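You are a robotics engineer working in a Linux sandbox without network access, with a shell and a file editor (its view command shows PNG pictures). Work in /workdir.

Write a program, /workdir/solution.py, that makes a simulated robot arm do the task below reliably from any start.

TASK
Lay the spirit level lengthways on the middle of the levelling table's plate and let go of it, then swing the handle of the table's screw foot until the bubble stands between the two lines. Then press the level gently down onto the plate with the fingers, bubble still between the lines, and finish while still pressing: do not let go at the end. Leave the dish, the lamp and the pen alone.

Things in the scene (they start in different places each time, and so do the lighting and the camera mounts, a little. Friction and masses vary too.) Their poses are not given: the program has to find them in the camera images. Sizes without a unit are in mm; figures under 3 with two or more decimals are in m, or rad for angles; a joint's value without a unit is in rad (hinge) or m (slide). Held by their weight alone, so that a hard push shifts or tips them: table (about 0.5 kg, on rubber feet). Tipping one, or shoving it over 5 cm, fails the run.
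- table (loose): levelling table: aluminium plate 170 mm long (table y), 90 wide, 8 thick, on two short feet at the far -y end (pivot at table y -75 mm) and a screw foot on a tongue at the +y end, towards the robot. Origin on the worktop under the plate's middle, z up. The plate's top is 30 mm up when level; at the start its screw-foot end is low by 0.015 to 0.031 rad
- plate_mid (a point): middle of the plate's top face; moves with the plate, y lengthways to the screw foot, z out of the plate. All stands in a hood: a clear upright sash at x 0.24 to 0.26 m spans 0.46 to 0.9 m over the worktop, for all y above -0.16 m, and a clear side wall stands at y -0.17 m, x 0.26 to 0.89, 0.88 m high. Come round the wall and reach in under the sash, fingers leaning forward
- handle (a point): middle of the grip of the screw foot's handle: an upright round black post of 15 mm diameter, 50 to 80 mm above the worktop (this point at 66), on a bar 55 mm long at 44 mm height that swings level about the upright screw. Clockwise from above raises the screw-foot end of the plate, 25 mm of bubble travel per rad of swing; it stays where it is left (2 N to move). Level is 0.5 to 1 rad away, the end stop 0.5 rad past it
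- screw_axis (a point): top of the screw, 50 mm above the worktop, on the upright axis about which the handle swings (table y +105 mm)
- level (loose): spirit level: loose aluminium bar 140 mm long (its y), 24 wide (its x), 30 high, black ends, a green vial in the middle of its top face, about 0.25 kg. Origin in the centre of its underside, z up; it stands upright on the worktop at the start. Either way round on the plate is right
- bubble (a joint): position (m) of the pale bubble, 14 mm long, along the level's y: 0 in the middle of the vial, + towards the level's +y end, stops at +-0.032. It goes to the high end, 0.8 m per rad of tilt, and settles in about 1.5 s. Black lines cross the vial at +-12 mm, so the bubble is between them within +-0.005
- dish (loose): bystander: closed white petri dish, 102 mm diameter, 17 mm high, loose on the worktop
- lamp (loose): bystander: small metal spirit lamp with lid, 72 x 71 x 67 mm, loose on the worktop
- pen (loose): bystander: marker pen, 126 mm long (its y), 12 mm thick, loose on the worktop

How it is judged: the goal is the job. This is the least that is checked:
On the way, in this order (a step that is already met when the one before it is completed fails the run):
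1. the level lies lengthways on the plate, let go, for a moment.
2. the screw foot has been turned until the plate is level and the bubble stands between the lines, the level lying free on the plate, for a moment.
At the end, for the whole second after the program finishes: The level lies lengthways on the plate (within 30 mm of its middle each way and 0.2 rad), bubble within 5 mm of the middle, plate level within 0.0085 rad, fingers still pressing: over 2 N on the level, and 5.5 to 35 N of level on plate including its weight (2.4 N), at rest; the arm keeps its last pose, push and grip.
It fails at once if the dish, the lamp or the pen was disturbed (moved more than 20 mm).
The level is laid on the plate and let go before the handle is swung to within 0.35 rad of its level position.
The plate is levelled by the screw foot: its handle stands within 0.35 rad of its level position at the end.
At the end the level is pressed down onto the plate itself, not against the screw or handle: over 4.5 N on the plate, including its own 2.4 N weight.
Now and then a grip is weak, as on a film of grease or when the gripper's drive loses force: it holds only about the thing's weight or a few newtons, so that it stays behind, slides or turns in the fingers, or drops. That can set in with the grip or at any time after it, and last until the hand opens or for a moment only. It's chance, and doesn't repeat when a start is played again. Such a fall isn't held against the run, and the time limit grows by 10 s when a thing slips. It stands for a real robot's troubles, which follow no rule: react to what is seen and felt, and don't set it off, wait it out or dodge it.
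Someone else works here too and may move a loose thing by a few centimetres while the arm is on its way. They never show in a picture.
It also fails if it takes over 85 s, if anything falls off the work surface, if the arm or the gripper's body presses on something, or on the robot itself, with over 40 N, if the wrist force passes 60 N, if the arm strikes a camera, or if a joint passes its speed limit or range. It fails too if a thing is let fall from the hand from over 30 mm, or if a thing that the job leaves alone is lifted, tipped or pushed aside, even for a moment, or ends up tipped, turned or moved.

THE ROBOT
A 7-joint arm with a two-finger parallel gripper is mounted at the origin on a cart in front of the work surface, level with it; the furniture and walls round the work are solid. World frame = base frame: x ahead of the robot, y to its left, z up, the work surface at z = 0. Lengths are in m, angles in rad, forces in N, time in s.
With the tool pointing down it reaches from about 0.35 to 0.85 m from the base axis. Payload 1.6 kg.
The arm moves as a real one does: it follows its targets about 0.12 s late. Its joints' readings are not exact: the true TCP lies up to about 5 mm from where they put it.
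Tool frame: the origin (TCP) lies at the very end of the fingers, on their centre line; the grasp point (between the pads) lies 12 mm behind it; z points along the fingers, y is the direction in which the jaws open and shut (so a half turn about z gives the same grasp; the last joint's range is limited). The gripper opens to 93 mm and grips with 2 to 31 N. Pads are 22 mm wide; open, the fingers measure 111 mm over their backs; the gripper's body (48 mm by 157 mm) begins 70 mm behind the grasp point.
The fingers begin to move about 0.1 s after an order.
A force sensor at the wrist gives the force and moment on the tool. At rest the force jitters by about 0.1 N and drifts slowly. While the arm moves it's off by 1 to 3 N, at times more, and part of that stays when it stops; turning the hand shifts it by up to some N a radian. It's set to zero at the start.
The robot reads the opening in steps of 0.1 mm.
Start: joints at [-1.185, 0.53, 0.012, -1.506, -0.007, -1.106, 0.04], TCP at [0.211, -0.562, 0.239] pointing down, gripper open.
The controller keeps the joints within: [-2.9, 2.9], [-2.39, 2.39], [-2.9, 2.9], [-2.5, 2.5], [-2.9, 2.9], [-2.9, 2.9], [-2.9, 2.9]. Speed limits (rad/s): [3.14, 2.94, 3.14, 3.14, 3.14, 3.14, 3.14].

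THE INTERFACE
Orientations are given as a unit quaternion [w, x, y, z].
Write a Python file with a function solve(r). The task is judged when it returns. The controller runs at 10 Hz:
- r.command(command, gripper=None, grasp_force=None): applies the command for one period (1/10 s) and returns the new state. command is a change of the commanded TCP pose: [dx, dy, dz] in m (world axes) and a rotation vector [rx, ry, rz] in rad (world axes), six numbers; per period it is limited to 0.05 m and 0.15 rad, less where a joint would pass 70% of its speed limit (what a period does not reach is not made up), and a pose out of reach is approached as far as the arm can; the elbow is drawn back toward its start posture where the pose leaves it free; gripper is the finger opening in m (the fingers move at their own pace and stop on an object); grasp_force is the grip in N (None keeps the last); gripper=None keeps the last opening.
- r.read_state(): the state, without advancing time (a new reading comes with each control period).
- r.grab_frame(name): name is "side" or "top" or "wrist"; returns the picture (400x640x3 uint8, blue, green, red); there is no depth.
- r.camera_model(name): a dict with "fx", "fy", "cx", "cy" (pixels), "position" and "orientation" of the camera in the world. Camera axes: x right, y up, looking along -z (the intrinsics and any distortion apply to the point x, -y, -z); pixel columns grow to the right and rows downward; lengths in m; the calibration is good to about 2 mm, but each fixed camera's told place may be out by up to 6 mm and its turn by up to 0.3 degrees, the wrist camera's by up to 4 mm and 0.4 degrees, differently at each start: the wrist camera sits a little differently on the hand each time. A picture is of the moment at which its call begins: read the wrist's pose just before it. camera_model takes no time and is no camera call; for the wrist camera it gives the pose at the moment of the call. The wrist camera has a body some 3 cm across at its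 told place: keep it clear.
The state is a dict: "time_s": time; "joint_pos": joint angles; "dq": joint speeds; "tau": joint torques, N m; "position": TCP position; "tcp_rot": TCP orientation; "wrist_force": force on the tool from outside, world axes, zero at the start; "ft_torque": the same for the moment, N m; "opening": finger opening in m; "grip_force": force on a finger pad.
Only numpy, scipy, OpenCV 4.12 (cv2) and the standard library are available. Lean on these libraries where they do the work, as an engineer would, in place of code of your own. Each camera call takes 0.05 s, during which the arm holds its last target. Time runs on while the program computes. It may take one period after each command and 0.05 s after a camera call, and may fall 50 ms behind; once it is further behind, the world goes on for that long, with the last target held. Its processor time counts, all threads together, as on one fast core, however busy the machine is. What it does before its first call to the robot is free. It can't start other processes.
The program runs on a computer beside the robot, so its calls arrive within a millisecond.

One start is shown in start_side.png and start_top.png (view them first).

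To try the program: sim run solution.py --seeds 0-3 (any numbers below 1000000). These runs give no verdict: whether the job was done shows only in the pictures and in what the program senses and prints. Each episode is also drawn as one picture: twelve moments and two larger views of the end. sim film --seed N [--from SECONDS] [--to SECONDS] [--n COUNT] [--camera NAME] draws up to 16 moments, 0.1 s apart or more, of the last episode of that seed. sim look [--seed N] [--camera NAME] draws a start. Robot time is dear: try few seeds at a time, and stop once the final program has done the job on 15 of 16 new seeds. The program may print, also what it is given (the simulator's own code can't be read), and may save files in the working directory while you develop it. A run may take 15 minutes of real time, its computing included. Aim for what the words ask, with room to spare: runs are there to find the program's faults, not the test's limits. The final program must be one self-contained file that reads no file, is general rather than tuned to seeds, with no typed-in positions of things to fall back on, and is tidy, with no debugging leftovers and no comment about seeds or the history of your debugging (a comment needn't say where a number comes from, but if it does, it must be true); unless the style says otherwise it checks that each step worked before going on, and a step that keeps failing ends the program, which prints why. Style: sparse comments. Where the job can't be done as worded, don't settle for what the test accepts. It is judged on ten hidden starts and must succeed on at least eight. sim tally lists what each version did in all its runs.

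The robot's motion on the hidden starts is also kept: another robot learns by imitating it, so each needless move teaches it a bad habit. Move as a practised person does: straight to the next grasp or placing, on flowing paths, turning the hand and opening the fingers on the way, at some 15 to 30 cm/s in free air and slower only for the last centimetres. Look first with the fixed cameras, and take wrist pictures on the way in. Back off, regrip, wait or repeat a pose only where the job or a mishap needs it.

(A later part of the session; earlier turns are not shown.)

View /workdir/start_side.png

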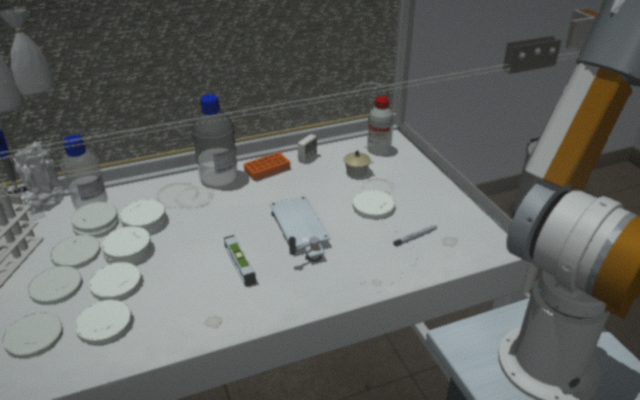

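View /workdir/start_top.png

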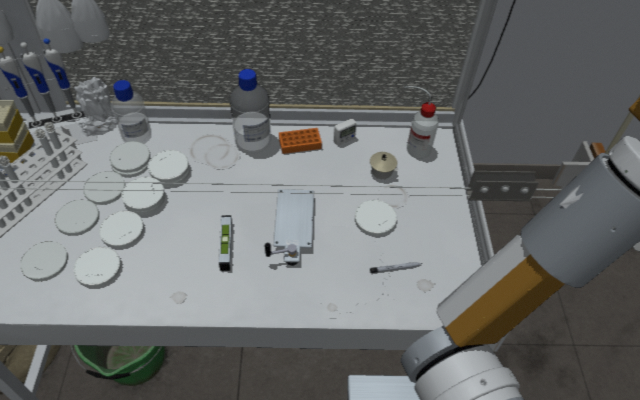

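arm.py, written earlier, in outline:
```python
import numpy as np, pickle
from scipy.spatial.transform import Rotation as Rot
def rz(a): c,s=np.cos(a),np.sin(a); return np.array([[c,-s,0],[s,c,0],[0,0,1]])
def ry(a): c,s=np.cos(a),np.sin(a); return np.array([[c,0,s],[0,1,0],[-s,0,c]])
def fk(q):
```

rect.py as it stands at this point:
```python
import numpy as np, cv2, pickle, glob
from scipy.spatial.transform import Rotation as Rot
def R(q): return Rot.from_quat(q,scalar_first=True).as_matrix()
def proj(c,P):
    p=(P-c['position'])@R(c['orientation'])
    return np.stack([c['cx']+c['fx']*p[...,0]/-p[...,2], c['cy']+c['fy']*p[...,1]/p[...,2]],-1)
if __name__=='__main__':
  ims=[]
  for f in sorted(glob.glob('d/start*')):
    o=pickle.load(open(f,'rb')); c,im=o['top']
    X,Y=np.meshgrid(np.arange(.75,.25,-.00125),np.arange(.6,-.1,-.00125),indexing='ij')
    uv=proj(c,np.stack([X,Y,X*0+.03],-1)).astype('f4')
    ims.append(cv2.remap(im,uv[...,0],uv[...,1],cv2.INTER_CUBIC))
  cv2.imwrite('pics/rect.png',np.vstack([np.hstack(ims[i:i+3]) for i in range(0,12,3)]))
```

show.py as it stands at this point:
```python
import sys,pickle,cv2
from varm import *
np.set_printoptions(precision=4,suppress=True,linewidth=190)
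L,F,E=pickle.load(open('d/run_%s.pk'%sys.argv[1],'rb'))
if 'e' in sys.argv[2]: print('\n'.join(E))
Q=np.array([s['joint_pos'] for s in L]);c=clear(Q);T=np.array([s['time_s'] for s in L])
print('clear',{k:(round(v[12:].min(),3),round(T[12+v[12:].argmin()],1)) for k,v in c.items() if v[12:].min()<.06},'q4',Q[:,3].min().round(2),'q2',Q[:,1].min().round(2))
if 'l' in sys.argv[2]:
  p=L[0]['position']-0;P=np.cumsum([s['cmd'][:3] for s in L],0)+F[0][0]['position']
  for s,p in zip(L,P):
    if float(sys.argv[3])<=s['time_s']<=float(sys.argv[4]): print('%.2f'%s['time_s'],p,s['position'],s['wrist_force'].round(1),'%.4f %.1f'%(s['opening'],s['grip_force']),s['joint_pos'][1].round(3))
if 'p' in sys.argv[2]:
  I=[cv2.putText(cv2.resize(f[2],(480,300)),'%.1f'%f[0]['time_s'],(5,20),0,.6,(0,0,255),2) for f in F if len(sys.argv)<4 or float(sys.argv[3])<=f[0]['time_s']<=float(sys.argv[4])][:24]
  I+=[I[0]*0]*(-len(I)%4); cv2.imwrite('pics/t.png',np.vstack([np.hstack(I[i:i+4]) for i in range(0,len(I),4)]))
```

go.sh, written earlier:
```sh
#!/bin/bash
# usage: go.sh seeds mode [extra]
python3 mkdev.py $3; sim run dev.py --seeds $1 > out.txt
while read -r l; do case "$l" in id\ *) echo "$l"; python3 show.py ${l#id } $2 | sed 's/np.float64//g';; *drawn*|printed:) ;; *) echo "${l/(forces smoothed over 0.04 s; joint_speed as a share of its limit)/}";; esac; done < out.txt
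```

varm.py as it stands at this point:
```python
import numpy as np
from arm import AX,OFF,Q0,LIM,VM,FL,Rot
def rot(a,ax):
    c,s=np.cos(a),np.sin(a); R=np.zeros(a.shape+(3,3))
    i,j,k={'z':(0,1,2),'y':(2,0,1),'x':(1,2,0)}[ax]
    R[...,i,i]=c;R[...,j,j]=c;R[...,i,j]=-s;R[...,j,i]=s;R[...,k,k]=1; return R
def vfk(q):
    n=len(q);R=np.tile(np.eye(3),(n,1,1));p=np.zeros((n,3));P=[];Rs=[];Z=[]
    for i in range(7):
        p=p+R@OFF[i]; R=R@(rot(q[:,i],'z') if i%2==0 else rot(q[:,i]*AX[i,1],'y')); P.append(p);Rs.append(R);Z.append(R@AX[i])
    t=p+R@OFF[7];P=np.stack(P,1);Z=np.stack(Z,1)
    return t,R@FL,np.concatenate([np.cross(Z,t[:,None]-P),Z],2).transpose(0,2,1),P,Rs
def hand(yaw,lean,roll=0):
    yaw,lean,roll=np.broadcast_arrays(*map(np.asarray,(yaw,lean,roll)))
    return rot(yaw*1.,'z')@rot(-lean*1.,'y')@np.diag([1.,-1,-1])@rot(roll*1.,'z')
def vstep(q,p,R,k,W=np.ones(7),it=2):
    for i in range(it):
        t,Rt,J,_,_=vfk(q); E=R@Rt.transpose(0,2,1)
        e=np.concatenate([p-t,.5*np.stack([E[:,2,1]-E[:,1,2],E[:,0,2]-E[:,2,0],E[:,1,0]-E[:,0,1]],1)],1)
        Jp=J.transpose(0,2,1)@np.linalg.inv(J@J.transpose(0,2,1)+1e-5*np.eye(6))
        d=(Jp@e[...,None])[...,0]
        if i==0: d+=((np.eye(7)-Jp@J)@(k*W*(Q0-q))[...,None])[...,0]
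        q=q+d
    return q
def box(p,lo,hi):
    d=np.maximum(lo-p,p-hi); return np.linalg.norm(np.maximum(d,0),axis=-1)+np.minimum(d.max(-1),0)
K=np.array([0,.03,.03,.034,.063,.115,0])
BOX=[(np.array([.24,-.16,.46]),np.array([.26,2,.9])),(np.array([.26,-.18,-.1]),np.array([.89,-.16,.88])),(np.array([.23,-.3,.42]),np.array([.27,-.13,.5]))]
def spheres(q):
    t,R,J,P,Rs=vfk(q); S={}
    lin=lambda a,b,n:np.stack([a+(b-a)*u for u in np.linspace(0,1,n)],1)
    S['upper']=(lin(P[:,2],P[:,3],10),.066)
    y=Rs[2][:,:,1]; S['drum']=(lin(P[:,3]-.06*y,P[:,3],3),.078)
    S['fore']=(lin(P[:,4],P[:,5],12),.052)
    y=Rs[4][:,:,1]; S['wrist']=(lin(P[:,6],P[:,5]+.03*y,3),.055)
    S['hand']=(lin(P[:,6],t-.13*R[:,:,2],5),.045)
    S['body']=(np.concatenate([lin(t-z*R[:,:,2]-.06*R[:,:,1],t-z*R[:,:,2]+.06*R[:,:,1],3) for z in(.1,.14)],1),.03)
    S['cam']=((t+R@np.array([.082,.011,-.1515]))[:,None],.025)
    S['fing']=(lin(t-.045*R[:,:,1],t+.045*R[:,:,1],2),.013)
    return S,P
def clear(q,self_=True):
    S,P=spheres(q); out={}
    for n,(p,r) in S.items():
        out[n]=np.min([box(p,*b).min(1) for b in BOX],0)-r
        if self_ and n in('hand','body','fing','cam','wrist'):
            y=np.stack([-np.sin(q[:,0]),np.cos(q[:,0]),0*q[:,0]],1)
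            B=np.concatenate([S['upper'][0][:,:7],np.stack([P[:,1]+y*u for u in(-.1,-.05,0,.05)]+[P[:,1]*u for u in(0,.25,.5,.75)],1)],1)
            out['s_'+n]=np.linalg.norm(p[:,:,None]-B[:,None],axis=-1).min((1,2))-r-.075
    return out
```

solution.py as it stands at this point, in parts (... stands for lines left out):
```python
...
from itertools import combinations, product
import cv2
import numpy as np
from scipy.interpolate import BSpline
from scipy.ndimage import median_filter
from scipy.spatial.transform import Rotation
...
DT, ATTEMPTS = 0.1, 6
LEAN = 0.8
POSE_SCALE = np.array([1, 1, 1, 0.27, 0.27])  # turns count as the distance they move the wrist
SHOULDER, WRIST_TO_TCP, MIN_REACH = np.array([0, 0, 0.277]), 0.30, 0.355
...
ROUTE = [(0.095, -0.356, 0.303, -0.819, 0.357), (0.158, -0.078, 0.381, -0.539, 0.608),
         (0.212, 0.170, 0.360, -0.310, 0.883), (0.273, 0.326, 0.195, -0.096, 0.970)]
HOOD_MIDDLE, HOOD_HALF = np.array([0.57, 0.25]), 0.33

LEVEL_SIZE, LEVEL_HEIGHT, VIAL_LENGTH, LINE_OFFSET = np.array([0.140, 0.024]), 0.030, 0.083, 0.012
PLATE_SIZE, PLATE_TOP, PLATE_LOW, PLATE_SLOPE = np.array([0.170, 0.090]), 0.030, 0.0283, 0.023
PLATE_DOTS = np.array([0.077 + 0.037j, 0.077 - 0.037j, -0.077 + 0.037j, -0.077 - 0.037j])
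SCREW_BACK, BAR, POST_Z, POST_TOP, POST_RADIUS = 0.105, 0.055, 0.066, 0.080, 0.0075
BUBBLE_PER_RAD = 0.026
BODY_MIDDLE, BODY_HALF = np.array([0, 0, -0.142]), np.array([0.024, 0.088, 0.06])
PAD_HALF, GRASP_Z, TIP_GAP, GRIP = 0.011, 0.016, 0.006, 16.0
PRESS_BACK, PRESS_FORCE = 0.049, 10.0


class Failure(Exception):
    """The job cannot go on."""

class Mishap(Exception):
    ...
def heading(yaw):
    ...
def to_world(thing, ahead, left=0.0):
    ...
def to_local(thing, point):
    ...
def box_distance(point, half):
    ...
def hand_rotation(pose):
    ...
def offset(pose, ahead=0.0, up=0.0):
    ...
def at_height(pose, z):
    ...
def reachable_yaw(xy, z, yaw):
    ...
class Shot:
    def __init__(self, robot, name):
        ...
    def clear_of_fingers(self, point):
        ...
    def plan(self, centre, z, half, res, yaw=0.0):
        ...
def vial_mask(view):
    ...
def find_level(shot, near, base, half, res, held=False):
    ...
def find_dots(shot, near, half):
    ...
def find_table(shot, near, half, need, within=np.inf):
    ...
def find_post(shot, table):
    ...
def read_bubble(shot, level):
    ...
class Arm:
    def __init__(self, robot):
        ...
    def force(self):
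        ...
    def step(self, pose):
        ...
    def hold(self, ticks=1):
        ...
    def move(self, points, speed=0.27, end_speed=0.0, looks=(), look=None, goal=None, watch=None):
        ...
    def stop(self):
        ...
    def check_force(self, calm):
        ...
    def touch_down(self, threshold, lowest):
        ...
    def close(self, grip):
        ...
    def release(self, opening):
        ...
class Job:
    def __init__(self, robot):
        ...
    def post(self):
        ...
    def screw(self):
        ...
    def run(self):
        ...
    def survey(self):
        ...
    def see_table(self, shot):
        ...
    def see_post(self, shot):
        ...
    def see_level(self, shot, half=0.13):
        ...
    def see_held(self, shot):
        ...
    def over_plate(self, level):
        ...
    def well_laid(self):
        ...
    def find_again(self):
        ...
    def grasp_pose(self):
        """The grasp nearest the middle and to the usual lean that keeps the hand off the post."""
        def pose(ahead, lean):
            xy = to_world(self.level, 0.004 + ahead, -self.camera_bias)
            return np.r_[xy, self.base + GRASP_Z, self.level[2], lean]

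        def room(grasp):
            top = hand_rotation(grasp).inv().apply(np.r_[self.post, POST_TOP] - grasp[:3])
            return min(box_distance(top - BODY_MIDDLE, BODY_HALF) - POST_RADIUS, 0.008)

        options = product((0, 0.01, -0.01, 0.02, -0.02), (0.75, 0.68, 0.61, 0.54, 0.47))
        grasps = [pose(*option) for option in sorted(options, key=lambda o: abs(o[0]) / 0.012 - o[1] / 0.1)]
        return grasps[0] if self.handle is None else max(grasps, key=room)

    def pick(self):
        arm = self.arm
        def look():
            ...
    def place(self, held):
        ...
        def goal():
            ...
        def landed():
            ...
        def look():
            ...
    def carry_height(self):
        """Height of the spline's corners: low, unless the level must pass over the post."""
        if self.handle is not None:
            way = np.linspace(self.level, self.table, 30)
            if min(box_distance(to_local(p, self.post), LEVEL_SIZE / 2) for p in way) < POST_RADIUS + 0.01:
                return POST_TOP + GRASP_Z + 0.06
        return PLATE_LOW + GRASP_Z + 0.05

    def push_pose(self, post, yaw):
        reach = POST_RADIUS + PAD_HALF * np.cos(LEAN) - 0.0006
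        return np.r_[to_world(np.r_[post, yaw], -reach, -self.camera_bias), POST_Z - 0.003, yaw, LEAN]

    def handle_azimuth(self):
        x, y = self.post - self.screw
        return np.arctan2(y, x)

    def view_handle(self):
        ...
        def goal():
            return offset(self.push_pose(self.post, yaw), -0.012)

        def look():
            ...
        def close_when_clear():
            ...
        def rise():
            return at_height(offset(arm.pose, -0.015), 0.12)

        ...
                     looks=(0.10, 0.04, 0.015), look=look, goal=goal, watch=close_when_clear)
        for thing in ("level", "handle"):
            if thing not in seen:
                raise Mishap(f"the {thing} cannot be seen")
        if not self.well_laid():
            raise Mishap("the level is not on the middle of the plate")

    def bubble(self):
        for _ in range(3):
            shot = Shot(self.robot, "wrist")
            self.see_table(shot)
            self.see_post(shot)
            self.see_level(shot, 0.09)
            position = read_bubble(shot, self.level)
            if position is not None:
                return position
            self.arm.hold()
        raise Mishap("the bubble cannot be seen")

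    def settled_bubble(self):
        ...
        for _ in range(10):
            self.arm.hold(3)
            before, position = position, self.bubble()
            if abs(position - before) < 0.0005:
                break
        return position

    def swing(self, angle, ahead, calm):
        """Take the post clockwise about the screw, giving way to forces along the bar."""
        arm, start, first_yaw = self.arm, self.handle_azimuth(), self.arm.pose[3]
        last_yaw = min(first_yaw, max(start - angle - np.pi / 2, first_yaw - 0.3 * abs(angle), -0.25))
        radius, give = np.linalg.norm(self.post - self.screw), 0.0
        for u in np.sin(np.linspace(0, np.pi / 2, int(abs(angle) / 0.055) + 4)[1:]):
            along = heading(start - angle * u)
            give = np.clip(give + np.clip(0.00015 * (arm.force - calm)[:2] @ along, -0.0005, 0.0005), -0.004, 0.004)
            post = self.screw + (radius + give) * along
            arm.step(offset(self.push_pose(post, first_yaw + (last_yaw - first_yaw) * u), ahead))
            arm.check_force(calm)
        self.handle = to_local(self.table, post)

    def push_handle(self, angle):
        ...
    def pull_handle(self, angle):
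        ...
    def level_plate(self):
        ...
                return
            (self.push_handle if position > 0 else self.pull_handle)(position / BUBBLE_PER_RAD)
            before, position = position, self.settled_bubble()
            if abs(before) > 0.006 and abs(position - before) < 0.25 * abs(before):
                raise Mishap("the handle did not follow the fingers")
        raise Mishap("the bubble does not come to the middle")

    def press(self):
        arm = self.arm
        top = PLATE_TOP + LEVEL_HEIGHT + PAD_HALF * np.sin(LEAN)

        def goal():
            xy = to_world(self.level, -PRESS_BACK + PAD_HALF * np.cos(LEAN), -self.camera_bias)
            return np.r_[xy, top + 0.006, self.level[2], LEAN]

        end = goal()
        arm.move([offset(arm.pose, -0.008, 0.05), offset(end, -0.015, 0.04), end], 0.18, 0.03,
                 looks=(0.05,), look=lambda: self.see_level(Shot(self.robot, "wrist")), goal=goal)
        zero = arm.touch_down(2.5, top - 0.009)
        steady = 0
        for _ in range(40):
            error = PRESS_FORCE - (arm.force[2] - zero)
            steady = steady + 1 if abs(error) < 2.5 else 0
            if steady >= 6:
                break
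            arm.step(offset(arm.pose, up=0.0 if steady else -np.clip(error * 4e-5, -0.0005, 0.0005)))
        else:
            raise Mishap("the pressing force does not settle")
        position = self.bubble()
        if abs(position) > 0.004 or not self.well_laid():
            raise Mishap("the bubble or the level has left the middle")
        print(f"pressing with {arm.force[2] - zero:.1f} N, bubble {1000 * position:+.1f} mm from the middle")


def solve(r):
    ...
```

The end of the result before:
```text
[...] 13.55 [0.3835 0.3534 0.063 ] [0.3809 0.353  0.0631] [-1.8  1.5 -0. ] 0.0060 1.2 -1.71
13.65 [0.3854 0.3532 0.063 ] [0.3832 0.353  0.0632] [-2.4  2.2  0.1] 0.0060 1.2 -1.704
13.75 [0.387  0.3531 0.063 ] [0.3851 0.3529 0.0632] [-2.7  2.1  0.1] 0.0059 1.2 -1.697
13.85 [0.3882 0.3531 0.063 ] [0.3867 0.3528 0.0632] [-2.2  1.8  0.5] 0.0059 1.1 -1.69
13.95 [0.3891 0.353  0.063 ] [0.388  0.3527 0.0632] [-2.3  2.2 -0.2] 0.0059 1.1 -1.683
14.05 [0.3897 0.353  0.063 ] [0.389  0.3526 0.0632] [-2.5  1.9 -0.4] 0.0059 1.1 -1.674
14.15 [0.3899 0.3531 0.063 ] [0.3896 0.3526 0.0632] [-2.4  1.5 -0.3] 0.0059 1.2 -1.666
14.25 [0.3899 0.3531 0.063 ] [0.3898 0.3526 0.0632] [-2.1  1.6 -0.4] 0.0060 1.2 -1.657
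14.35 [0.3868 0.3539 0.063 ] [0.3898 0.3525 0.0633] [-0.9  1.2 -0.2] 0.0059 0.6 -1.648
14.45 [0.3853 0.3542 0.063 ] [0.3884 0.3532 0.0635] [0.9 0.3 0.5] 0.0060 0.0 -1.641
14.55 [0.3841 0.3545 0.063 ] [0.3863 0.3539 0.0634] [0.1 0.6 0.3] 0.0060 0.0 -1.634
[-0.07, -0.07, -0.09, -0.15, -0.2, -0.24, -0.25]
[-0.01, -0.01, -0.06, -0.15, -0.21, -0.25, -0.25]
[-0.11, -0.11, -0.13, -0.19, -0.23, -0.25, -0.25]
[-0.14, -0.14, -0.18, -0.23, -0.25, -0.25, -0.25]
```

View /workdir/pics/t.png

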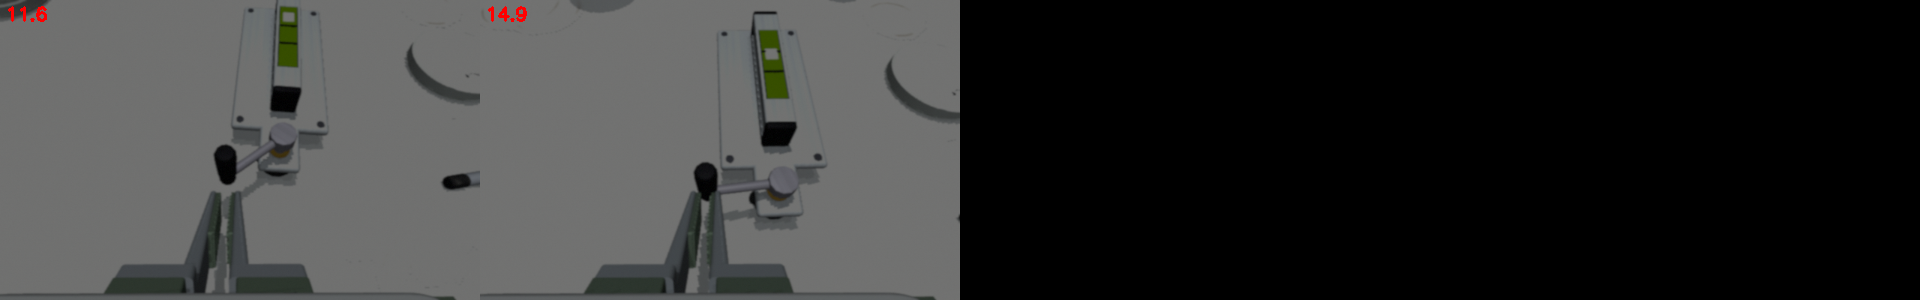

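```bash
cd /workdir; cat > t6.py <<'E'
from arm import *
from rect import *
o=pickle.load(open('d/start_27355851.pk','rb'));q=pickle.load(open('d/kin3.pk','rb'))[-1]['joint_pos']
t,R_,J,P,Rs=fk(q); pts=np.vstack([P,t]); ims=[]
for n in('side','top'):
    c=o[n][0]; im=cv2.resize(cv2.imread('pics/k_%s.png'%n),None,fx=1.5,fy=1.5,interpolation=cv2.INTER_CUBIC)
    uv=(proj(c,pts)*1.5).astype(int)
    cv2.polylines(im,[uv],False,(0,0,255),1)
    for p in list(np.linspace(P[4],P[5],5))+[P[6]]:
        d=-((p-c['position'])@R(c['orientation']))[2]
        cv2.circle(im,tuple((proj(c,p)*1.5).astype(int)),int(1.5*c['fx']*.052/d),(0,255,0),1)
    ims.append(im)
cv2.imwrite('pics/t.png',np.hstack(ims))
E
python3 t6.py; python3 - <<'E'
import pickle,numpy as np
from varm import *
np.set_printoptions(precision=2,suppress=True,linewidth=170)
L=pickle.load(open('d/run_29717309.pk','rb'))[0]
for s in L:
  if 7<s['time_s']<10.5: print(round(s['time_s'],1),s['tau'],clear(s['joint_pos'][None])['fore']*100,Rot.from_quat(s['tcp_rot'],scalar_first=True).as_euler('ZYX')[1].round(2))
E
```

View /workdir/pics/t.png

```text
7.1 [ -0.58  51.41 -14.77  -1.31  -0.94   1.28   0.08] [9.41] -0.47
7.2 [ -4.27  45.51 -13.62  -1.78  -0.92   1.24   0.01] [7.69] -0.47
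7.3 [ -4.36  39.46 -11.81  -1.35  -0.85   1.19   0.06] [5.72] -0.47
7.4 [ -4.2   35.96 -10.95  -0.98  -0.77   1.27   0.03] [3.83] -0.47
7.5 [ -4.65  35.2  -10.76  -0.48  -0.95   1.26  -0.05] [1.89] -0.48
7.7 [ -5.64  44.99 -11.29  -0.92  -0.73   1.31  -0.03] [1.11] -0.48
7.8 [-4.05 36.36 -7.41  0.29 -0.63  1.28 -0.02] [0.3] -0.48
7.9 [-4.19 32.03 -7.02  0.27 -0.05  1.45 -0.06] [-0.67] -0.48
8.0 [-4.27 36.46 -7.28  0.07 -0.09  1.27 -0.14] [-0.73] -0.49
8.1 [-1.06 33.86 -8.07  1.63  0.1   1.24 -0.05] [-0.46] -0.49
8.2 [ 0.1  33.36 -8.52  1.6   0.03  1.2  -0.05] [-0.26] -0.49
8.3 [-1.82 31.04 -8.11  0.84 -0.01  1.32 -0.06] [0.06] -0.49
8.4 [-1.97 31.33 -7.62  0.32 -0.02  1.19 -0.03] [0.42] -0.49
8.6 [ -0.92  33.9  -10.18   0.76  -0.01   1.22  -0.08] [0.95] -0.49
8.7 [ -0.92  35.48 -10.3    0.51  -0.1    1.27  -0.06] [1.34] -0.49
8.8 [ -1.19  35.6  -10.01   0.21  -0.11   1.2   -0.06] [1.49] -0.49
8.8 [-1.55 40.02 -9.96  0.04 -0.12  1.21 -0.09] [1.59] -0.49
8.9 [ -1.54  42.05 -10.35   0.01  -0.13   1.26  -0.03] [1.62] -0.49
9.1 [-1.9  38.65 -9.28 -0.03 -0.15  1.28 -0.05] [1.51] -0.49
9.2 [-2.02 36.64 -8.92 -0.14 -0.41  1.24 -0.06] [1.37] -0.49
9.2 [-1.95 36.81 -8.7  -0.15 -0.61  1.08 -0.05] [1.27] -0.49
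9.3 [-2.48 36.57 -6.69 -0.25 -0.48  0.9  -0.03] [1.16] -0.5
9.4 [-1.82 37.58 -8.46 -0.1  -0.63  0.97  0.09] [1.06] -0.49
9.6 [  3.27  43.39 -10.52  -0.42  -0.74   1.     0.07] [0.91] -0.49
9.7 [  7.09  45.46 -13.58  -0.42  -0.74   0.83   0.05] [0.59] -0.49
9.8 [  9.71  40.42 -12.32  -0.65  -0.67   0.43   0.14] [0.25] -0.5
9.8 [ 11.78  30.79 -10.77  -0.84  -0.64   0.52   0.06] [-0.51] -0.51
9.9 [ 8.83 23.48 -8.87 -0.2  -0.51  0.97  0.06] [-0.52] -0.52
10.1 [ 5.9  20.13 -8.32  0.37 -0.54  1.07  0.02] [-0.03] -0.55
10.2 [ 4.19 18.45 -8.26  0.62 -0.58  1.01  0.06] [0.61] -0.58
10.2 [ 3.19 20.37 -8.38  0.66 -0.66  1.15  0.09] [1.72] -0.61
10.3 [ 2.63 21.7  -8.29  0.63 -0.69  1.16  0.09] [3.18] -0.64
10.4 [ 0.36 25.83 -8.17  0.43 -0.79  1.25  0.05] [4.88] -0.67
```

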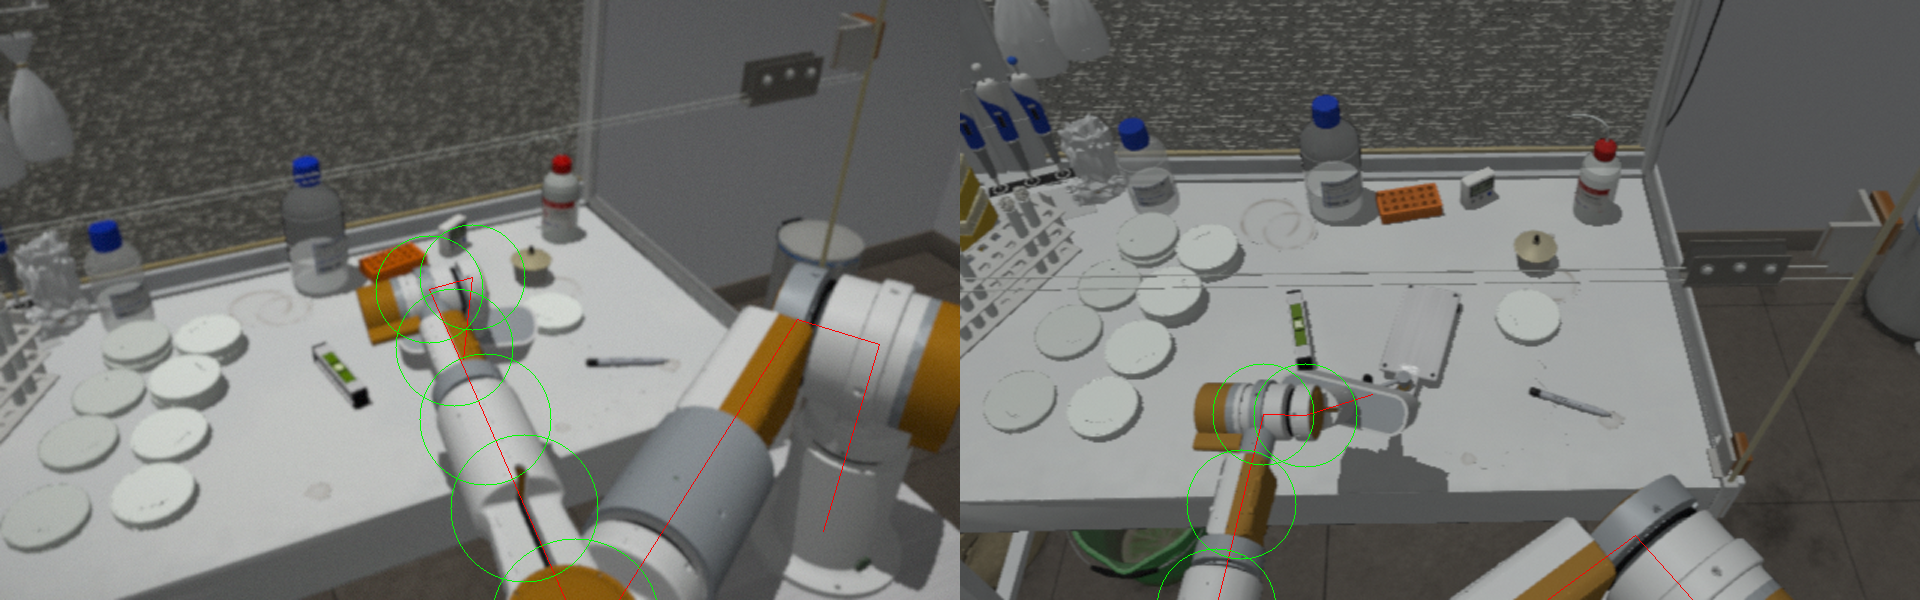

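```bash
cd /workdir; sed -i "s/lin(P\[:,4\],P\[:,5\],12),.052/lin(P[:,4],P[:,5],12),.043/; s/lin(P\[:,6\],P\[:,5\]+.03\*y,3),.055/lin(P[:,6],P[:,5]+.055*y,4),.047/" varm.py
python3 - <<'E'
s=open('solution.py').read()
a=s.index("    def swing(self");b=s.index("    def press(self")
s=s[:a]+'''    def swing(self, angle, gripped):
        """Take the post clockwise about the screw, on the fingertips or between the pads."""
        arm, calm = self.arm, self.arm.force
        start, first_yaw = self.handle_azimuth(), arm.pose[3]
        turn = np.clip(first_yaw - max(start - angle - np.pi / 2, -0.25), 0, 0.3 * abs(angle))
        radius = np.linalg.norm(self.post - self.screw)
        roll = 0.0 if gripped else POST_RADIUS * (angle - turn)
        give = np.zeros(2)

        def step(swung, u):
            post = self.screw + radius * heading(start - swung) + give
            # The post turns with its bar, so it rolls sideways across the fingertips.
            pose = self.push_pose(post, first_yaw - turn * u, roll * (u - 0.5))
            arm.step(offset(pose, GRIP_DEPTH * gripped))
            arm.check_force(calm)
            return post

        swung, touched = 0.0 if gripped else -STAND_OFF / BAR, 0.0
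        while not gripped:
            swung += 0.035
            step(swung, 0.0)
            if np.linalg.norm((arm.force - calm)[:2]) > 1.3:
                touched = swung - 0.055
                break
            if swung > 0.25:
                raise Mishap("the fingers missed the handle")
        first, rest = swung, touched + angle - swung
        for u in np.sin(np.linspace(0.3, np.pi / 2, int(abs(rest) / 0.055) + 3)[1:]):
            u = (u - np.sin(0.3)) / (1 - np.sin(0.3))
            swung = first + rest * u
            # The table slides least when the push is kept between the arc's and the plate's direction.
            across = heading(0.7 * (start - swung + touched) + 0.3 * (self.table[2] + np.pi / 2))
            give += across * np.clip(0.00018 * (arm.force - calm)[:2] @ across, -0.0007, 0.0007)
            give *= 0.008 / max(np.linalg.norm(give), 0.008)
            post = step(swung, u)
        arm.hold()
        return post

    def push_handle(self, angle):
        arm = self.arm
        tangent = heading(self.handle_azimuth() - np.pi / 2)
        arm.move([self.push_pose(self.post - STAND_OFF * tangent, arm.pose[3], -POST_RADIUS * angle / 3)], 0.05, 0.03)
        post = self.swing(angle, False)
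        arm.move([offset(arm.pose, -0.012)], 0.1)
        return post

    def pull_handle(self, angle):
        arm = self.arm
        arm.release(0.032)
        arm.move([offset(self.push_pose(self.post, arm.pose[3]), GRIP_DEPTH)], 0.08)
        if arm.close(4.0) < POST_RADIUS:
            raise Mishap("the fingers did not close on the handle")
        post = self.swing(angle, True)
        arm.release(0.028)
        arm.move([offset(arm.pose, -GRIP_DEPTH - 0.012)], 0.08)
        arm.opening, arm.grip = TIP_GAP, GRIP
        return post

    def level_plate(self):
        position = self.bubble()
        for _ in range(4):
            if abs(position) < 0.0028:
                return
            post = (self.push_handle if position > 0 else self.pull_handle)(position / BUBBLE_PER_RAD)
            before, position = position, self.settled_bubble(post)
            if abs(before) > 0.006 and abs(position - before) < 0.25 * abs(before):
                raise Mishap("the handle did not follow the fingers")
        raise Mishap("the bubble does not come to the middle")

'''+s[b:]
a=s.index("    def bubble(self");b=s.index("    def swing(self")
s=s[:a]+'''    def bubble(self, post=None):
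        """Read the bubble; post is where the fingers left the handle, in case they hide it."""
        for _ in range(3):
            shot = Shot(self.robot, "wrist")
            self.see_table(shot)
            if not self.see_post(shot) and post is not None:
                self.handle = to_local(self.table, post)
            self.see_level(shot, 0.09)
            position = read_bubble(shot, self.level)
            if position is not None:
                return position
            self.arm.hold()
        raise Mishap("the bubble cannot be seen")

    def settled_bubble(self, post):
        position = self.bubble(post)
        for _ in range(10):
            self.arm.hold(3)
            before, position = position, self.bubble(post)
            if abs(position - before) < 0.0006:
                break
        return position

'''+s[b:]
s=s.replace('''    def push_pose(self, post, yaw):
        reach = POST_RADIUS + PAD_HALF * np.cos(LEAN) - 0.0006
        return np.r_[to_world(np.r_[post, yaw], -reach, -self.camera_bias)''','''    def push_pose(self, post, yaw, left=0.0):
        reach = POST_RADIUS + PAD_HALF * np.cos(LEAN)
        return np.r_[to_world(np.r_[post, yaw], -reach, left - self.camera_bias)''')
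s=s.replace("            return offset(self.push_pose(self.post, yaw), -0.012)","            tangent = heading(self.handle_azimuth() - np.pi / 2)\n            return offset(self.push_pose(self.post - STAND_OFF * tangent, yaw), -0.006)")
s=s.replace("BUBBLE_PER_RAD = 0.026","BUBBLE_PER_RAD = 0.028  # as read from behind the handle\nSTAND_OFF, GRIP_DEPTH = 0.007, 0.019")
s=s.replace("0.011, 0.016, 0.006, 16.0","0.011, 0.016, 0.003, 22.0").replace("[0.024, 0.088, 0.06]","[0.024, 0.082, 0.06]")
s=s.replace("product((0, 0.01, -0.01, 0.02, -0.02), (0.75, 0.68, 0.61, 0.54, 0.47))","product(np.arange(-3, 4) * 0.01, (0.75, 0.69, 0.63, 0.57, 0.51))").replace("abs(o[0]) / 0.012","abs(o[0]) / 0.025")
s=s.replace("return at_height(offset(arm.pose, -0.015), 0.12)","return np.r_[offset(arm.pose, -0.015)[:2], 0.12, arm.pose[3], LEAN]")
s=s.replace("return PLATE_LOW + GRASP_Z + 0.05","return PLATE_LOW + GRASP_Z + 0.045")
open('solution.py','w').write(s)
E
./go.sh 5,6,8,10 e | grep -v -e see_held -e ' close ' -e survey -e touch_down;  python3 show.py 28939303 l 11.3 15.1 | cut -c1-110
```

```text
seed 5: ran (19.2 s)
peaks : {'wrist_N': 9.39, 'joint_speed': 0.26}
id 29717309
0.1-6.8 pick -> [-0.035  -0.0008] [0.4868 0.4362 0.    ] [ 0.531   0.2768 -0.1982] [-0.1232  0.0514]
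6.8-10.2 place ->  [ 0.531   0.2768 -0.1982] [ 0.531   0.2768 -0.1982] [-0.1232  0.0514]
10.2-12.4 view_handle ->  [ 0.5381  0.2752 -0.2035] [ 0.5357  0.2777 -0.1895] [-0.1249  0.053 ]
12.4-12.4 bubble -> 0.015 [ 0.538   0.2751 -0.203 ] [ 0.5354  0.2774 -0.1895] [-0.1246  0.0533]
12.4-14.6 push_handle -> [0.4506 0.3502] [ 0.538   0.2751 -0.203 ] [ 0.5354  0.2774 -0.1895] [-0.1246  0.0533]
14.6-14.6 bubble -> 0.0012 [ 0.5398  0.275  -0.2129] [ 0.5364  0.2777 -0.1981] [-0.0961  0.0544]
14.9-14.9 bubble -> 0.0002 [ 0.54    0.2751 -0.2124] [ 0.5364  0.2779 -0.1981] [-0.096   0.0542]
15.2-15.3 bubble -> 0.0003 [ 0.5399  0.2752 -0.2132] [ 0.5364  0.2782 -0.1981] [-0.0959  0.054 ]
17.9-17.9 bubble -> 0.0009 [ 0.5414  0.2772 -0.2067] [ 0.5364  0.2782 -0.1981] [-0.0959  0.054 ]
15.3-17.9 press ->  [ 0.5414  0.2772 -0.2067] [ 0.5364  0.2782 -0.1981] [-0.0959  0.054 ]
clear {'fore': ((0.037), (8.1)), 'wrist': ((0.057), (1.6)), 's_hand': ((0.056), (3.0)), 'body': ((0.046), (1.4)), 's_body': ((0.046), (3.4)), 'cam': ((0.044), (4.0)), 's_fing': ((0.047), (3.0))} q4 -2.42 q2 -1.96
pressing with 8.4 N, bubble +0.9 mm from the middle
seed 6: ran (22.35 s)
peaks : {'wrist_N': 8.47, 'joint_speed': 0.54}
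id 28939303
0.1-6.8 pick -> [-0.004  -0.0006] [0.5023 0.4465 0.2337] [ 0.506   0.2535 -0.1634] [-0.145   0.0411]
6.8-9.4 place ->  [ 0.506   0.2535 -0.1634] [ 0.506   0.2535 -0.1634] [-0.145   0.0411]
9.4-11.6 view_handle ->  [ 0.5108  0.2519 -0.1651] [ 0.5093  0.2551 -0.1568] [-0.1471  0.0411]
11.6-11.8 bubble -> 0.0277 [ 0.5108  0.2517 -0.1651] [ 0.509   0.2551 -0.159 ] [-0.1469  0.0407]
11.8-15.0 push_handle -> [0.4293 0.3303] [ 0.5108  0.2517 -0.1651] [ 0.509   0.2551 -0.159 ] [-0.1469  0.0407]
15.0-15.1 bubble -> 0.0113 [ 0.5305  0.2455 -0.2546] [ 0.528   0.2496 -0.2449] [-0.1178  0.0553]
15.3-15.4 bubble -> 0.0112 [ 0.5307  0.2455 -0.2531] [ 0.528   0.2496 -0.2449] [-0.1177  0.0553]
15.4-17.6 push_handle -> [0.4521 0.3241] [ 0.5307  0.2455 -0.2531] [ 0.528   0.2496 -0.2449] [-0.1177  0.0553]
17.6-17.6 bubble -> 0.0005 [ 0.5311  0.2451 -0.2504] [ 0.528   0.2493 -0.241 ] [-0.0943  0.0544]
17.9-18.0 bubble -> -0.0006 [ 0.5312  0.2451 -0.2504] [ 0.528   0.2493 -0.2389] [-0.094   0.0546]
18.3-18.4 bubble -> -0.0008 [ 0.5313  0.2452 -0.2504] [ 0.528   0.2493 -0.2389] [-0.094   0.0546]
21.0-21.1 bubble -> -0.0003 [ 0.529   0.2462 -0.2493] [ 0.528   0.2493 -0.2389] [-0.094   0.0546]
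18.4-21.1 press ->  [ 0.529   0.2462 -0.2493] [ 0.528   0.2493 -0.2389] [-0.094   0.0546]
clear {'fore': ((0.036), (19.4)), 'wrist': ((0.057), (1.6)), 's_hand': ((0.056), (3.0)), 'body': ((0.046), (1.4)), 's_body': ((0.046), (3.4)), 'cam': ((0.045), (4.0)), 's_fing': ((0.047), (3.0))} q4 -2.44 q2 -2.01
pressing with 8.2 N, bubble -0.3 mm from the middle
seed 8: ran (21.3 s)
peaks : {'wrist_N': 8.04, 'joint_speed': 0.64}; upsets: ['level was moved 16 mm at 4.8 s']
id 29830143
0.1-6.8 pick -> [-0.0046  0.0018] [0.4923 0.453  0.0303] [ 0.4886  0.2901 -0.0526] [-0.1422  0.0428]
6.8-9.2 place ->  [ 0.4886  0.2901 -0.0526] [ 0.4886  0.2901 -0.0526] [-0.1422  0.0428]
9.2-11.4 view_handle ->  [ 0.4915  0.2882 -0.0632] [ 0.4908  0.289  -0.0301] [-0.1434  0.0433]
11.4-11.4 bubble -> 0.0249 [ 0.4917  0.2883 -0.0637] [ 0.4908  0.2895 -0.0301] [-0.1432  0.043 ]
11.4-14.6 push_handle -> [0.4003 0.3523] [ 0.4917  0.2883 -0.0637] [ 0.4908  0.2895 -0.0301] [-0.1432  0.043 ]
14.6-14.6 bubble -> 0.0049 [ 0.501   0.2876 -0.098 ] [ 0.4988  0.2887 -0.066 ] [-0.1049  0.056 ]
14.9-14.9 bubble -> 0.0045 [ 0.5011  0.2876 -0.0984] [ 0.4988  0.289  -0.066 ] [-0.1047  0.0558]
14.9-16.6 push_handle -> [0.4103 0.3488] [ 0.5011  0.2876 -0.0984] [ 0.4988  0.289  -0.066 ] [-0.1047  0.0558]
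16.6-16.7 bubble -> 0.0019 [ 0.5015  0.2878 -0.0965] [ 0.4988  0.2892 -0.066 ] [-0.0952  0.0543]
17.0-17.1 bubble -> 0.0007 [ 0.5016  0.2878 -0.0965] [ 0.4991  0.2895 -0.0649] [-0.0953  0.0542]
17.4-17.4 bubble -> 0.0003 [ 0.5016  0.2879 -0.0965] [ 0.4991  0.2895 -0.0633] [-0.0952  0.0543]
19.9-20.0 bubble -> 0.0005 [ 0.5001  0.2882 -0.0955] [ 0.4991  0.2895 -0.0633] [-0.0952  0.0543]
17.4-20.0 press ->  [ 0.5001  0.2882 -0.0955] [ 0.4991  0.2895 -0.0633] [-0.0952  0.0543]
clear {'wrist': ((0.057), (1.6)), 's_hand': ((0.056), (3.0)), 'body': ((0.046), (1.4)), 's_body': ((0.046), (3.4)), 'cam': ((0.046), (4.0)), 's_fing': ((0.047), (3.0))} q4 -2.46 q2 -2.02
pressing with 7.6 N, bubble +0.5 mm from the middle
seed 10: ran (18.95 s)
peaks : {'wrist_N': 9.26, 'joint_speed': 0.27}
id 28456129
0.1-6.7 pick -> [-0.005   0.0026] [0.4618 0.4507 0.1463] [ 0.5388  0.253  -0.2351] [-0.1342  0.0471]
6.7-9.7 place ->  [ 0.5402  0.2527 -0.2352] [ 0.5402  0.2527 -0.2352] [-0.1342  0.0471]
9.7-11.8 view_handle ->  [ 0.5424  0.2523 -0.2343] [ 0.54    0.2532 -0.2243] [-0.1334  0.0477]
11.8-11.8 bubble -> 0.0208 [ 0.5423  0.2522 -0.236 ] [ 0.54    0.2527 -0.2289] [-0.1338  0.0474]
11.8-14.7 push_handle -> [0.464  0.3258] [ 0.5423  0.2522 -0.236 ] [ 0.54    0.2527 -0.2289] [-0.1338  0.0474]
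14.7-14.7 bubble -> 0.0004 [ 0.5453  0.252  -0.2326] [ 0.5418  0.2527 -0.2238] [-0.0945  0.0535]
15.0-15.1 bubble -> 0.0001 [ 0.5451  0.2521 -0.2337] [ 0.5418  0.2527 -0.2256] [-0.0946  0.0535]
17.6-17.6 bubble -> 0.0008 [ 0.5454  0.2509 -0.2305] [ 0.5418  0.2527 -0.2256] [-0.0946  0.0535]
15.1-17.6 press ->  [ 0.5454  0.2509 -0.2305] [ 0.5418  0.2527 -0.2256] [-0.0946  0.0535]
clear {'wrist': ((0.057), (1.6)), 's_hand': ((0.056), (3.0)), 'body': ((0.046), (1.4)), 's_body': ((0.046), (3.4)), 'cam': ((0.047), (3.8)), 's_fing': ((0.047), (3.0))} q4 -2.42 q2 -2.03
pressing with 8.4 N, bubble +0.8 mm from the middle
4 run
clear {'fore': (np.float64(0.036), np.float64(19.4)), 'wrist': (np.float64(0.057), np.float64(1.6)), 's_hand':
11.30 [0.3387 0.3169 0.0651] [0.3361 0.3158 0.0686] [-1.  -0.6 -0.1] 0.0030 0.0 -1.716
11.40 [0.3413 0.3167 0.0638] [0.3385 0.3163 0.0664] [-0.8  0.1  0.1] 0.0030 0.0 -1.72
11.50 [0.3427 0.3166 0.0633] [0.3409 0.3162 0.0647] [-0.5 -0.1 -0.1] 0.0030 0.0 -1.722
11.60 [0.3437 0.3165 0.063 ] [0.3426 0.3162 0.0639] [-0.6 -0.3 -0.2] 0.0030 0.0 -1.724
11.75 [0.3437 0.3165 0.063 ] [0.3437 0.3162 0.0634] [-0.4 -0.1  0.3] 0.0030 0.0 -1.725
11.90 [0.3475 0.3146 0.063 ] [0.3441 0.3163 0.0631] [-1.3 -0.1  0.2] 0.0030 0.0 -1.725
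12.00 [0.3495 0.3136 0.063 ] [0.3466 0.3153 0.0626] [-1.1 -0.4  0.1] 0.0030 0.0 -1.725
12.10 [0.3509 0.3138 0.063 ] [0.3493 0.314  0.0627] [-0.9 -0.3 -0. ] 0.0030 0.0 -1.726
12.20 [0.3525 0.3151 0.063 ] [0.3509 0.3131 0.0631] [-0.7 -0.4  0. ] 0.0030 0.0 -1.726
12.30 [0.3541 0.3164 0.063 ] [0.3523 0.3141 0.063 ] [-0.4 -0.3  0.3] 0.0030 0.0 -1.726
12.40 [0.3557 0.3176 0.063 ] [0.3539 0.3159 0.063 ] [-0.9 -0.   0.6] 0.0030 0.0 -1.726
12.50 [0.3574 0.3188 0.063 ] [0.3555 0.3172 0.063 ] [-0.3 -0.   0.1] 0.0030 0.0 -1.725
12.60 [0.3591 0.3199 0.063 ] [0.3572 0.3184 0.0631] [-0.3 -0.8 -0.1] 0.0030 0.0 -1.724
12.70 [0.3608 0.321  0.063 ] [0.3587 0.3193 0.063 ] [-3.9 -0.7  0.5] 0.0030 1.3 -1.724
12.80 [0.3654 0.3243 0.063 ] [0.3606 0.3205 0.0631] [-5.6  0.6  0.4] 0.0030 2.0 -1.723
12.90 [0.37   0.3274 0.063 ] [0.3646 0.3237 0.0633] [-3.9  0.1 -1.4] 0.0030 1.3 -1.72
13.00 [0.3747 0.3298 0.063 ] [0.3693 0.3272 0.0633] [-4.1 -0.5 -0.6] 0.0030 1.4 -1.718
13.10 [0.3793 0.3317 0.063 ] [0.3739 0.33   0.0633] [-3.8  0.1  0.2] 0.0030 1.5 -1.716
13.20 [0.3838 0.3332 0.063 ] [0.3785 0.3322 0.0634] [-3.8  1.4 -0.5] 0.0030 1.6 -1.714
13.30 [0.3881 0.3345 0.063 ] [0.3831 0.3338 0.0634] [-4.1  0.2 -0.6] 0.0030 1.7 -1.713
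13.40 [0.3922 0.3352 0.063 ] [0.3875 0.3351 0.0634] [-4.   1.1 -0.5] 0.0030 1.7 -1.712
13.50 [0.396  0.3358 0.063 ] [0.3917 0.3357 0.0634] [-4.5  1.9  0.2] 0.0030 1.7 -1.71
13.60 [0.3996 0.3363 0.063 ] [0.3956 0.336  0.0634] [-4.2  2.4  0.5] 0.0030 1.7 -1.707
13.70 [0.4028 0.3366 0.063 ] [0.3992 0.3363 0.0634] [-4.3  1.7  0.5] 0.0030 1.7 -1.704
13.80 [0.4057 0.3367 0.063 ] [0.4025 0.3366 0.0633] [-3.8  1.9  1.6] 0.0030 1.7 -1.7
13.90 [0.4082 0.3367 0.063 ] [0.4054 0.3367 0.0633] [-4.   2.1  1.3] 0.0030 1.6 -1.696
14.00 [0.4103 0.3367 0.063 ] [0.4079 0.3367 0.0632] [-4.2  2.9  0.3] 0.0030 1.5 -1.691
14.10 [0.4121 0.3368 0.063 ] [0.4101 0.3366 0.0632] [-4.2  2.6  1. ] 0.0030 1.5 -1.685
14.20 [0.4135 0.3369 0.063 ] [0.4119 0.3367 0.0632] [-3.3  2.8  1.2] 0.0030 1.5 -1.679
14.30 [0.4146 0.3371 0.063 ] [0.4133 0.3367 0.0632] [-3.5  2.6  0.9] 0.0030 1.4 -1.673
14.40 [0.4153 0.3374 0.063 ] [0.4144 0.3368 0.0632] [-3.6  2.3  0.5] 0.0030 1.4 -1.666
14.50 [0.4155 0.3376 0.063 ] [0.4151 0.3369 0.0632] [-3.2  1.8  0.6] 0.0030 1.3 -1.658
14.60 [0.4155 0.3376 0.063 ] [0.4154 0.337  0.0632] [-3.5  1.7  0.3] 0.0030 1.3 -1.651
14.70 [0.4104 0.339  0.063 ] [0.4152 0.3369 0.0633] [-0.3 -0.3  0. ] 0.0030 0.2 -1.643
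14.80 [0.407  0.3398 0.063 ] [0.4122 0.3378 0.0633] [-0.5 -0.  -0.1] 0.0030 0.0 -1.637
14.90 [0.4053 0.3403 0.063 ] [0.4083 0.339  0.0632] [-1.   0.3  0.2] 0.0030 0.0 -1.632
15.00 [0.4039 0.3406 0.063 ] [0.4058 0.3399 0.0632] [-0.8 -0.3  0.1] 0.0030 0.0 -1.626
```

```bash
cd /workdir; cat > frc.py <<'E'
import pickle,sys,re,numpy as np
from scipy.spatial.transform import Rotation as R
for id in sys.argv[1:]:
 L,F,E=pickle.load(open('d/run_%s.pk'%id,'rb'))
 for e in E:
  if '_handle ->' in e and 'view' not in e:
    t0,t1=map(float,e.split()[0].split('-'));tb=np.array(re.findall(r'\[([^\]]*)\]',e)[-2].split(),float);sc=tb[:2]-.105*np.array([np.cos(tb[2]),np.sin(tb[2])])
    S=[s for s in L if t0<s['time_s']<t1];f0=np.mean([s['wrist_force'] for s in L if t0-.3<s['time_s']<t0+.1],0);rows=[]
    for s in S:
        f=f0-s['wrist_force'];yaw=R.from_quat(s['tcp_rot'],scalar_first=True).as_euler('ZYX')[0];p=s['position'][:2]+(.015 if 'push' in e else -.004)*np.array([np.cos(yaw),np.sin(yaw)])-sc;a=np.arctan2(p[1],p[0])
        if np.hypot(*f[:2])>1.2: rows.append([a-np.pi/2-yaw,np.hypot(*p)*1000,f[0]*np.sin(a)-f[1]*np.cos(a),f[0]*np.cos(a)+f[1]*np.sin(a),f[2],np.arctan2(f[1],f[0])-yaw])
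    print(id,e[:24])
    for n,r in zip(('mism','r','Ft','Fr','Fz','dir'),np.array(rows).T): print('  %4s'%n,' '.join('%5.1f'%x for x in r))
E
python3 frc.py 29717309 28456129 28939303 29830143 29957172 27159221
```

```text
29717309 12.4-14.6 push_handle ->
  mism   0.5   0.4   0.3   0.3   0.2   0.1   0.1   0.0  -0.0  -0.0  -0.1  -0.1
     r  55.5  55.5  56.0  56.5  56.9  57.6  58.1  58.4  58.5  58.6  58.7  58.7
    Ft   2.7   3.3   3.0   3.0   2.5   3.3   3.0   2.3   2.9   2.7   2.5   2.8
    Fr  -0.6  -0.4  -0.2   0.2   0.3   0.8   0.8   1.1   0.9   0.9   1.0   1.5
    Fz  -0.4   0.0   0.4   0.5   0.3  -0.1   0.6   0.7   0.7   0.7   1.1   0.8
   dir   0.2   0.3   0.3   0.3   0.3   0.4   0.3   0.5   0.3   0.3   0.3   0.4
28456129 11.8-14.7 push_handle ->
  mism   0.4   0.3   0.3   0.2   0.1   0.1   0.0  -0.0  -0.1  -0.1  -0.2  -0.2  -0.2  -0.2  -0.2  -0.2
     r  50.8  50.7  51.2  51.8  52.3  52.7  53.2  53.6  54.0  54.2  54.5  54.6  54.8  54.9  55.0  55.0
    Ft   2.5   3.0   2.3   3.5   3.5   2.6   3.3   2.8   2.8   3.3   3.3   2.7   3.4   3.3   3.0   2.8
    Fr  -0.8  -1.4  -0.4  -0.4  -0.4  -0.3  -0.1   0.4  -0.2  -0.2  -1.3  -0.6  -1.0  -0.9  -0.8  -0.7
    Fz  -1.0   0.1   0.6   0.5   0.4   0.5   0.1  -0.2  -0.5  -0.3  -0.6  -0.3  -0.6  -0.6  -0.7  -1.0
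   dir   0.1  -0.1   0.1   0.1   0.0  -0.1  -0.0   0.1  -0.2  -0.2  -0.5  -0.4  -0.5  -0.5  -0.5  -0.5
28939303 11.8-15.0 push_handle ->
  mism   0.7   0.6   0.6   0.5   0.4   0.3   0.3   0.2   0.2   0.1   0.1   0.0  -0.0  -0.0  -0.1  -0.1  -0.1  -0.1  -0.1  -0.1
     r  56.3  56.2  56.8  58.0  58.9  59.7  60.4  61.0  61.4  61.7  62.2  62.9  63.5  64.0  64.4  64.9  65.4  65.8  66.1  66.3
    Ft   3.1   3.9   2.9   3.4   3.1   2.9   3.5   3.4   4.0   3.8   4.0   3.6   3.9   4.4   4.3   3.6   3.8   3.7   3.2   3.5
    Fr  -1.5  -3.4  -1.9  -1.0  -1.2  -2.3  -0.9  -1.5  -2.0  -2.3  -1.4  -1.5  -1.4  -2.0  -1.5  -2.0  -1.6  -1.2  -0.9  -0.6
    Fz  -0.4  -0.4   1.5   0.7  -0.1   0.5   0.6   0.6  -0.1  -0.4  -0.5  -1.6  -1.2  -0.2  -0.9  -1.1  -0.8  -0.4  -0.5  -0.2
   dir   0.2  -0.1  -0.0   0.2   0.0  -0.3   0.0  -0.2  -0.3  -0.4  -0.3  -0.4  -0.4  -0.5  -0.4  -0.6  -0.5  -0.4  -0.4  -0.3
28939303 15.4-17.6 push_handle ->
  mism   0.2   0.1   0.1  -0.0  -0.1  -0.1  -0.2  -0.2  -0.2  -0.2
     r  55.5  55.7  56.0  56.4  56.7  57.0  57.1  57.3  57.3  57.4
    Ft   3.1   2.7   3.2   2.6   2.7   3.3   3.0   3.1   3.1   3.0
    Fr   0.6   0.3  -0.0   0.6   1.0   1.0   0.7   1.4   1.0   1.0
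    Fz  -0.6  -0.9  -0.3  -0.1  -0.2  -0.4  -0.7   0.1  -0.4   0.1
   dir   0.4   0.2   0.0   0.2   0.3   0.2   0.1   0.2   0.1   0.1
29830143 11.4-14.6 push_handle ->
  mism   0.7   0.7   0.6   0.5   0.4   0.4   0.3   0.3   0.2   0.2   0.1   0.1   0.0   0.0  -0.0  -0.0  -0.0  -0.0  -0.0
     r  53.7  53.6  54.1  55.0  55.8  56.5  57.3  58.0  58.4  58.5  58.8  59.3  59.7  60.1  60.4  60.8  61.1  61.2  61.4
    Ft   2.3   3.3   2.7   3.5   3.1   3.4   3.3   3.4   3.0   3.5   3.6   3.5   2.8   3.4   3.6   3.1   3.1   3.2   3.0
    Fr  -1.5  -2.1  -1.3  -1.2  -1.2  -0.8  -1.7  -1.0  -1.9  -2.0  -1.7  -1.7  -1.2  -1.7  -1.3  -0.8  -0.7   0.0   0.4
    Fz  -1.3  -1.2   1.5  -0.0  -0.1  -0.4  -0.2   0.2  -0.9  -0.5  -0.7  -1.3  -0.7  -0.9  -0.9  -1.2  -0.6  -0.5  -0.5
   dir   0.1   0.1   0.1   0.2   0.1   0.1  -0.2  -0.0  -0.4  -0.4  -0.3  -0.4  -0.4  -0.4  -0.3  -0.3  -0.3  -0.0   0.1
29830143 14.9-16.6 push_handle ->
  mism   0.0   0.0  -0.0  -0.0  -0.1
     r  53.1  53.1  53.6  53.8  53.9
    Ft   2.2   2.5   2.9   2.7   2.8
    Fr   0.8  -0.4   1.2   1.1   0.7
    Fz  -1.3  -1.5  -0.2  -0.5  -1.4
   dir   0.4  -0.1   0.4   0.3   0.2
29957172 11.7-14.7 push_handle ->
  mism   0.7   0.7   0.6   0.6   0.5   0.5   0.4   0.4   0.3   0.2   0.2   0.2   0.1   0.1   0.0   0.0  -0.0  -0.0  -0.0  -0.0  -0.1  -0.0
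     r  59.8  59.5  59.9  60.5  61.1  61.5  61.7  62.0  62.2  62.3  62.5  62.5  62.6  62.6  62.7  62.7  62.7  62.8  62.7  62.7  62.7  62.6
    Ft   2.0   2.3   2.6   2.4   2.7   2.5   3.0   2.8   3.4   2.6   3.0   2.7   2.8   2.3   2.4   2.4   2.7   2.6   2.7   2.7   2.4   1.3
    Fr  -5.1  -5.7  -1.4   0.2   0.6   0.3  -0.2  -0.3   0.3   1.3   0.7  -0.0  -0.3   0.3   0.7   0.8   1.0   0.9   0.9   0.8   0.6   0.5
    Fz  -2.4  -1.8   0.3   0.5   1.3   0.4  -0.2  -0.5  -0.6  -0.2  -0.4  -0.4  -0.9  -0.7  -0.6  -0.8  -1.4  -1.1  -1.4  -1.0  -0.8  -1.0
   dir  -0.5  -0.5   0.2   0.7   0.8   0.6   0.3   0.3   0.4   0.7   0.4   0.1   0.0   0.2   0.3   0.3   0.3   0.3   0.3   0.2   0.2   0.3
29957172 15.4-17.8 pull_handle ->
  mism  -0.1  -0.1  -0.0   0.0   0.0   0.0
     r  56.1  56.1  56.3  56.5  56.6  56.6
    Ft   0.5  -2.8  -2.5  -2.7  -2.3  -2.5
    Fr   1.6   0.1  -0.4  -1.0  -1.2  -2.0
    Fz  -0.3   1.4   0.6   0.8   1.0   0.5
   dir   1.2   3.1   3.3  -2.8  -2.6  -2.4
27159221 12.6-15.1 push_handle ->
  mism   0.4   0.3   0.3   0.2   0.2   0.1   0.0  -0.0  -0.1  -0.1  -0.1  -0.2  -0.2  -0.2  -0.3  -0.3  -0.3  -0.3  -0.3  -0.3
     r  55.5  55.8  56.1  56.4  56.7  57.0  57.2  57.4  57.6  57.7  57.7  57.7  57.6  57.5  57.6  57.7  57.7  57.8  57.8  57.8
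    Ft   3.3   3.0   2.9   2.9   4.3   2.5   2.8   3.4   3.0   2.9   3.2   3.2   2.9   2.8   3.3   2.5   3.0   3.0   2.7   1.3
    Fr  -2.2  -1.5  -0.4  -1.0  -0.8  -0.3  -0.1  -0.5   0.5  -0.3  -0.8  -1.4  -1.5  -0.8  -0.4   0.2  -0.1   0.1   0.3   0.4
    Fz  -1.5  -1.2  -0.8  -1.2  -1.6  -1.5  -1.1  -0.9  -1.0  -1.1  -1.1  -1.5  -1.4  -0.9  -1.1  -1.3  -1.2  -1.2  -1.0  -0.7
   dir  -0.2  -0.1   0.1  -0.1  -0.0  -0.0   0.0  -0.2   0.1  -0.2  -0.4  -0.6  -0.7  -0.5  -0.4  -0.2  -0.3  -0.3  -0.2  -0.0
27159221 15.8-18.2 pull_handle ->
  mism  -0.3  -0.3  -0.3  -0.3  -0.2  -0.2
     r  55.0  55.0  55.0  55.0  55.0  55.1
    Ft  -1.5  -2.9  -3.0  -2.5  -3.2  -3.2
    Fr   0.9  -0.1  -0.8  -1.3  -1.2  -1.6
    Fz   0.7   2.0   1.3   1.7   1.5   1.7
   dir   2.3   2.9   3.1   3.4   3.3   3.4
```

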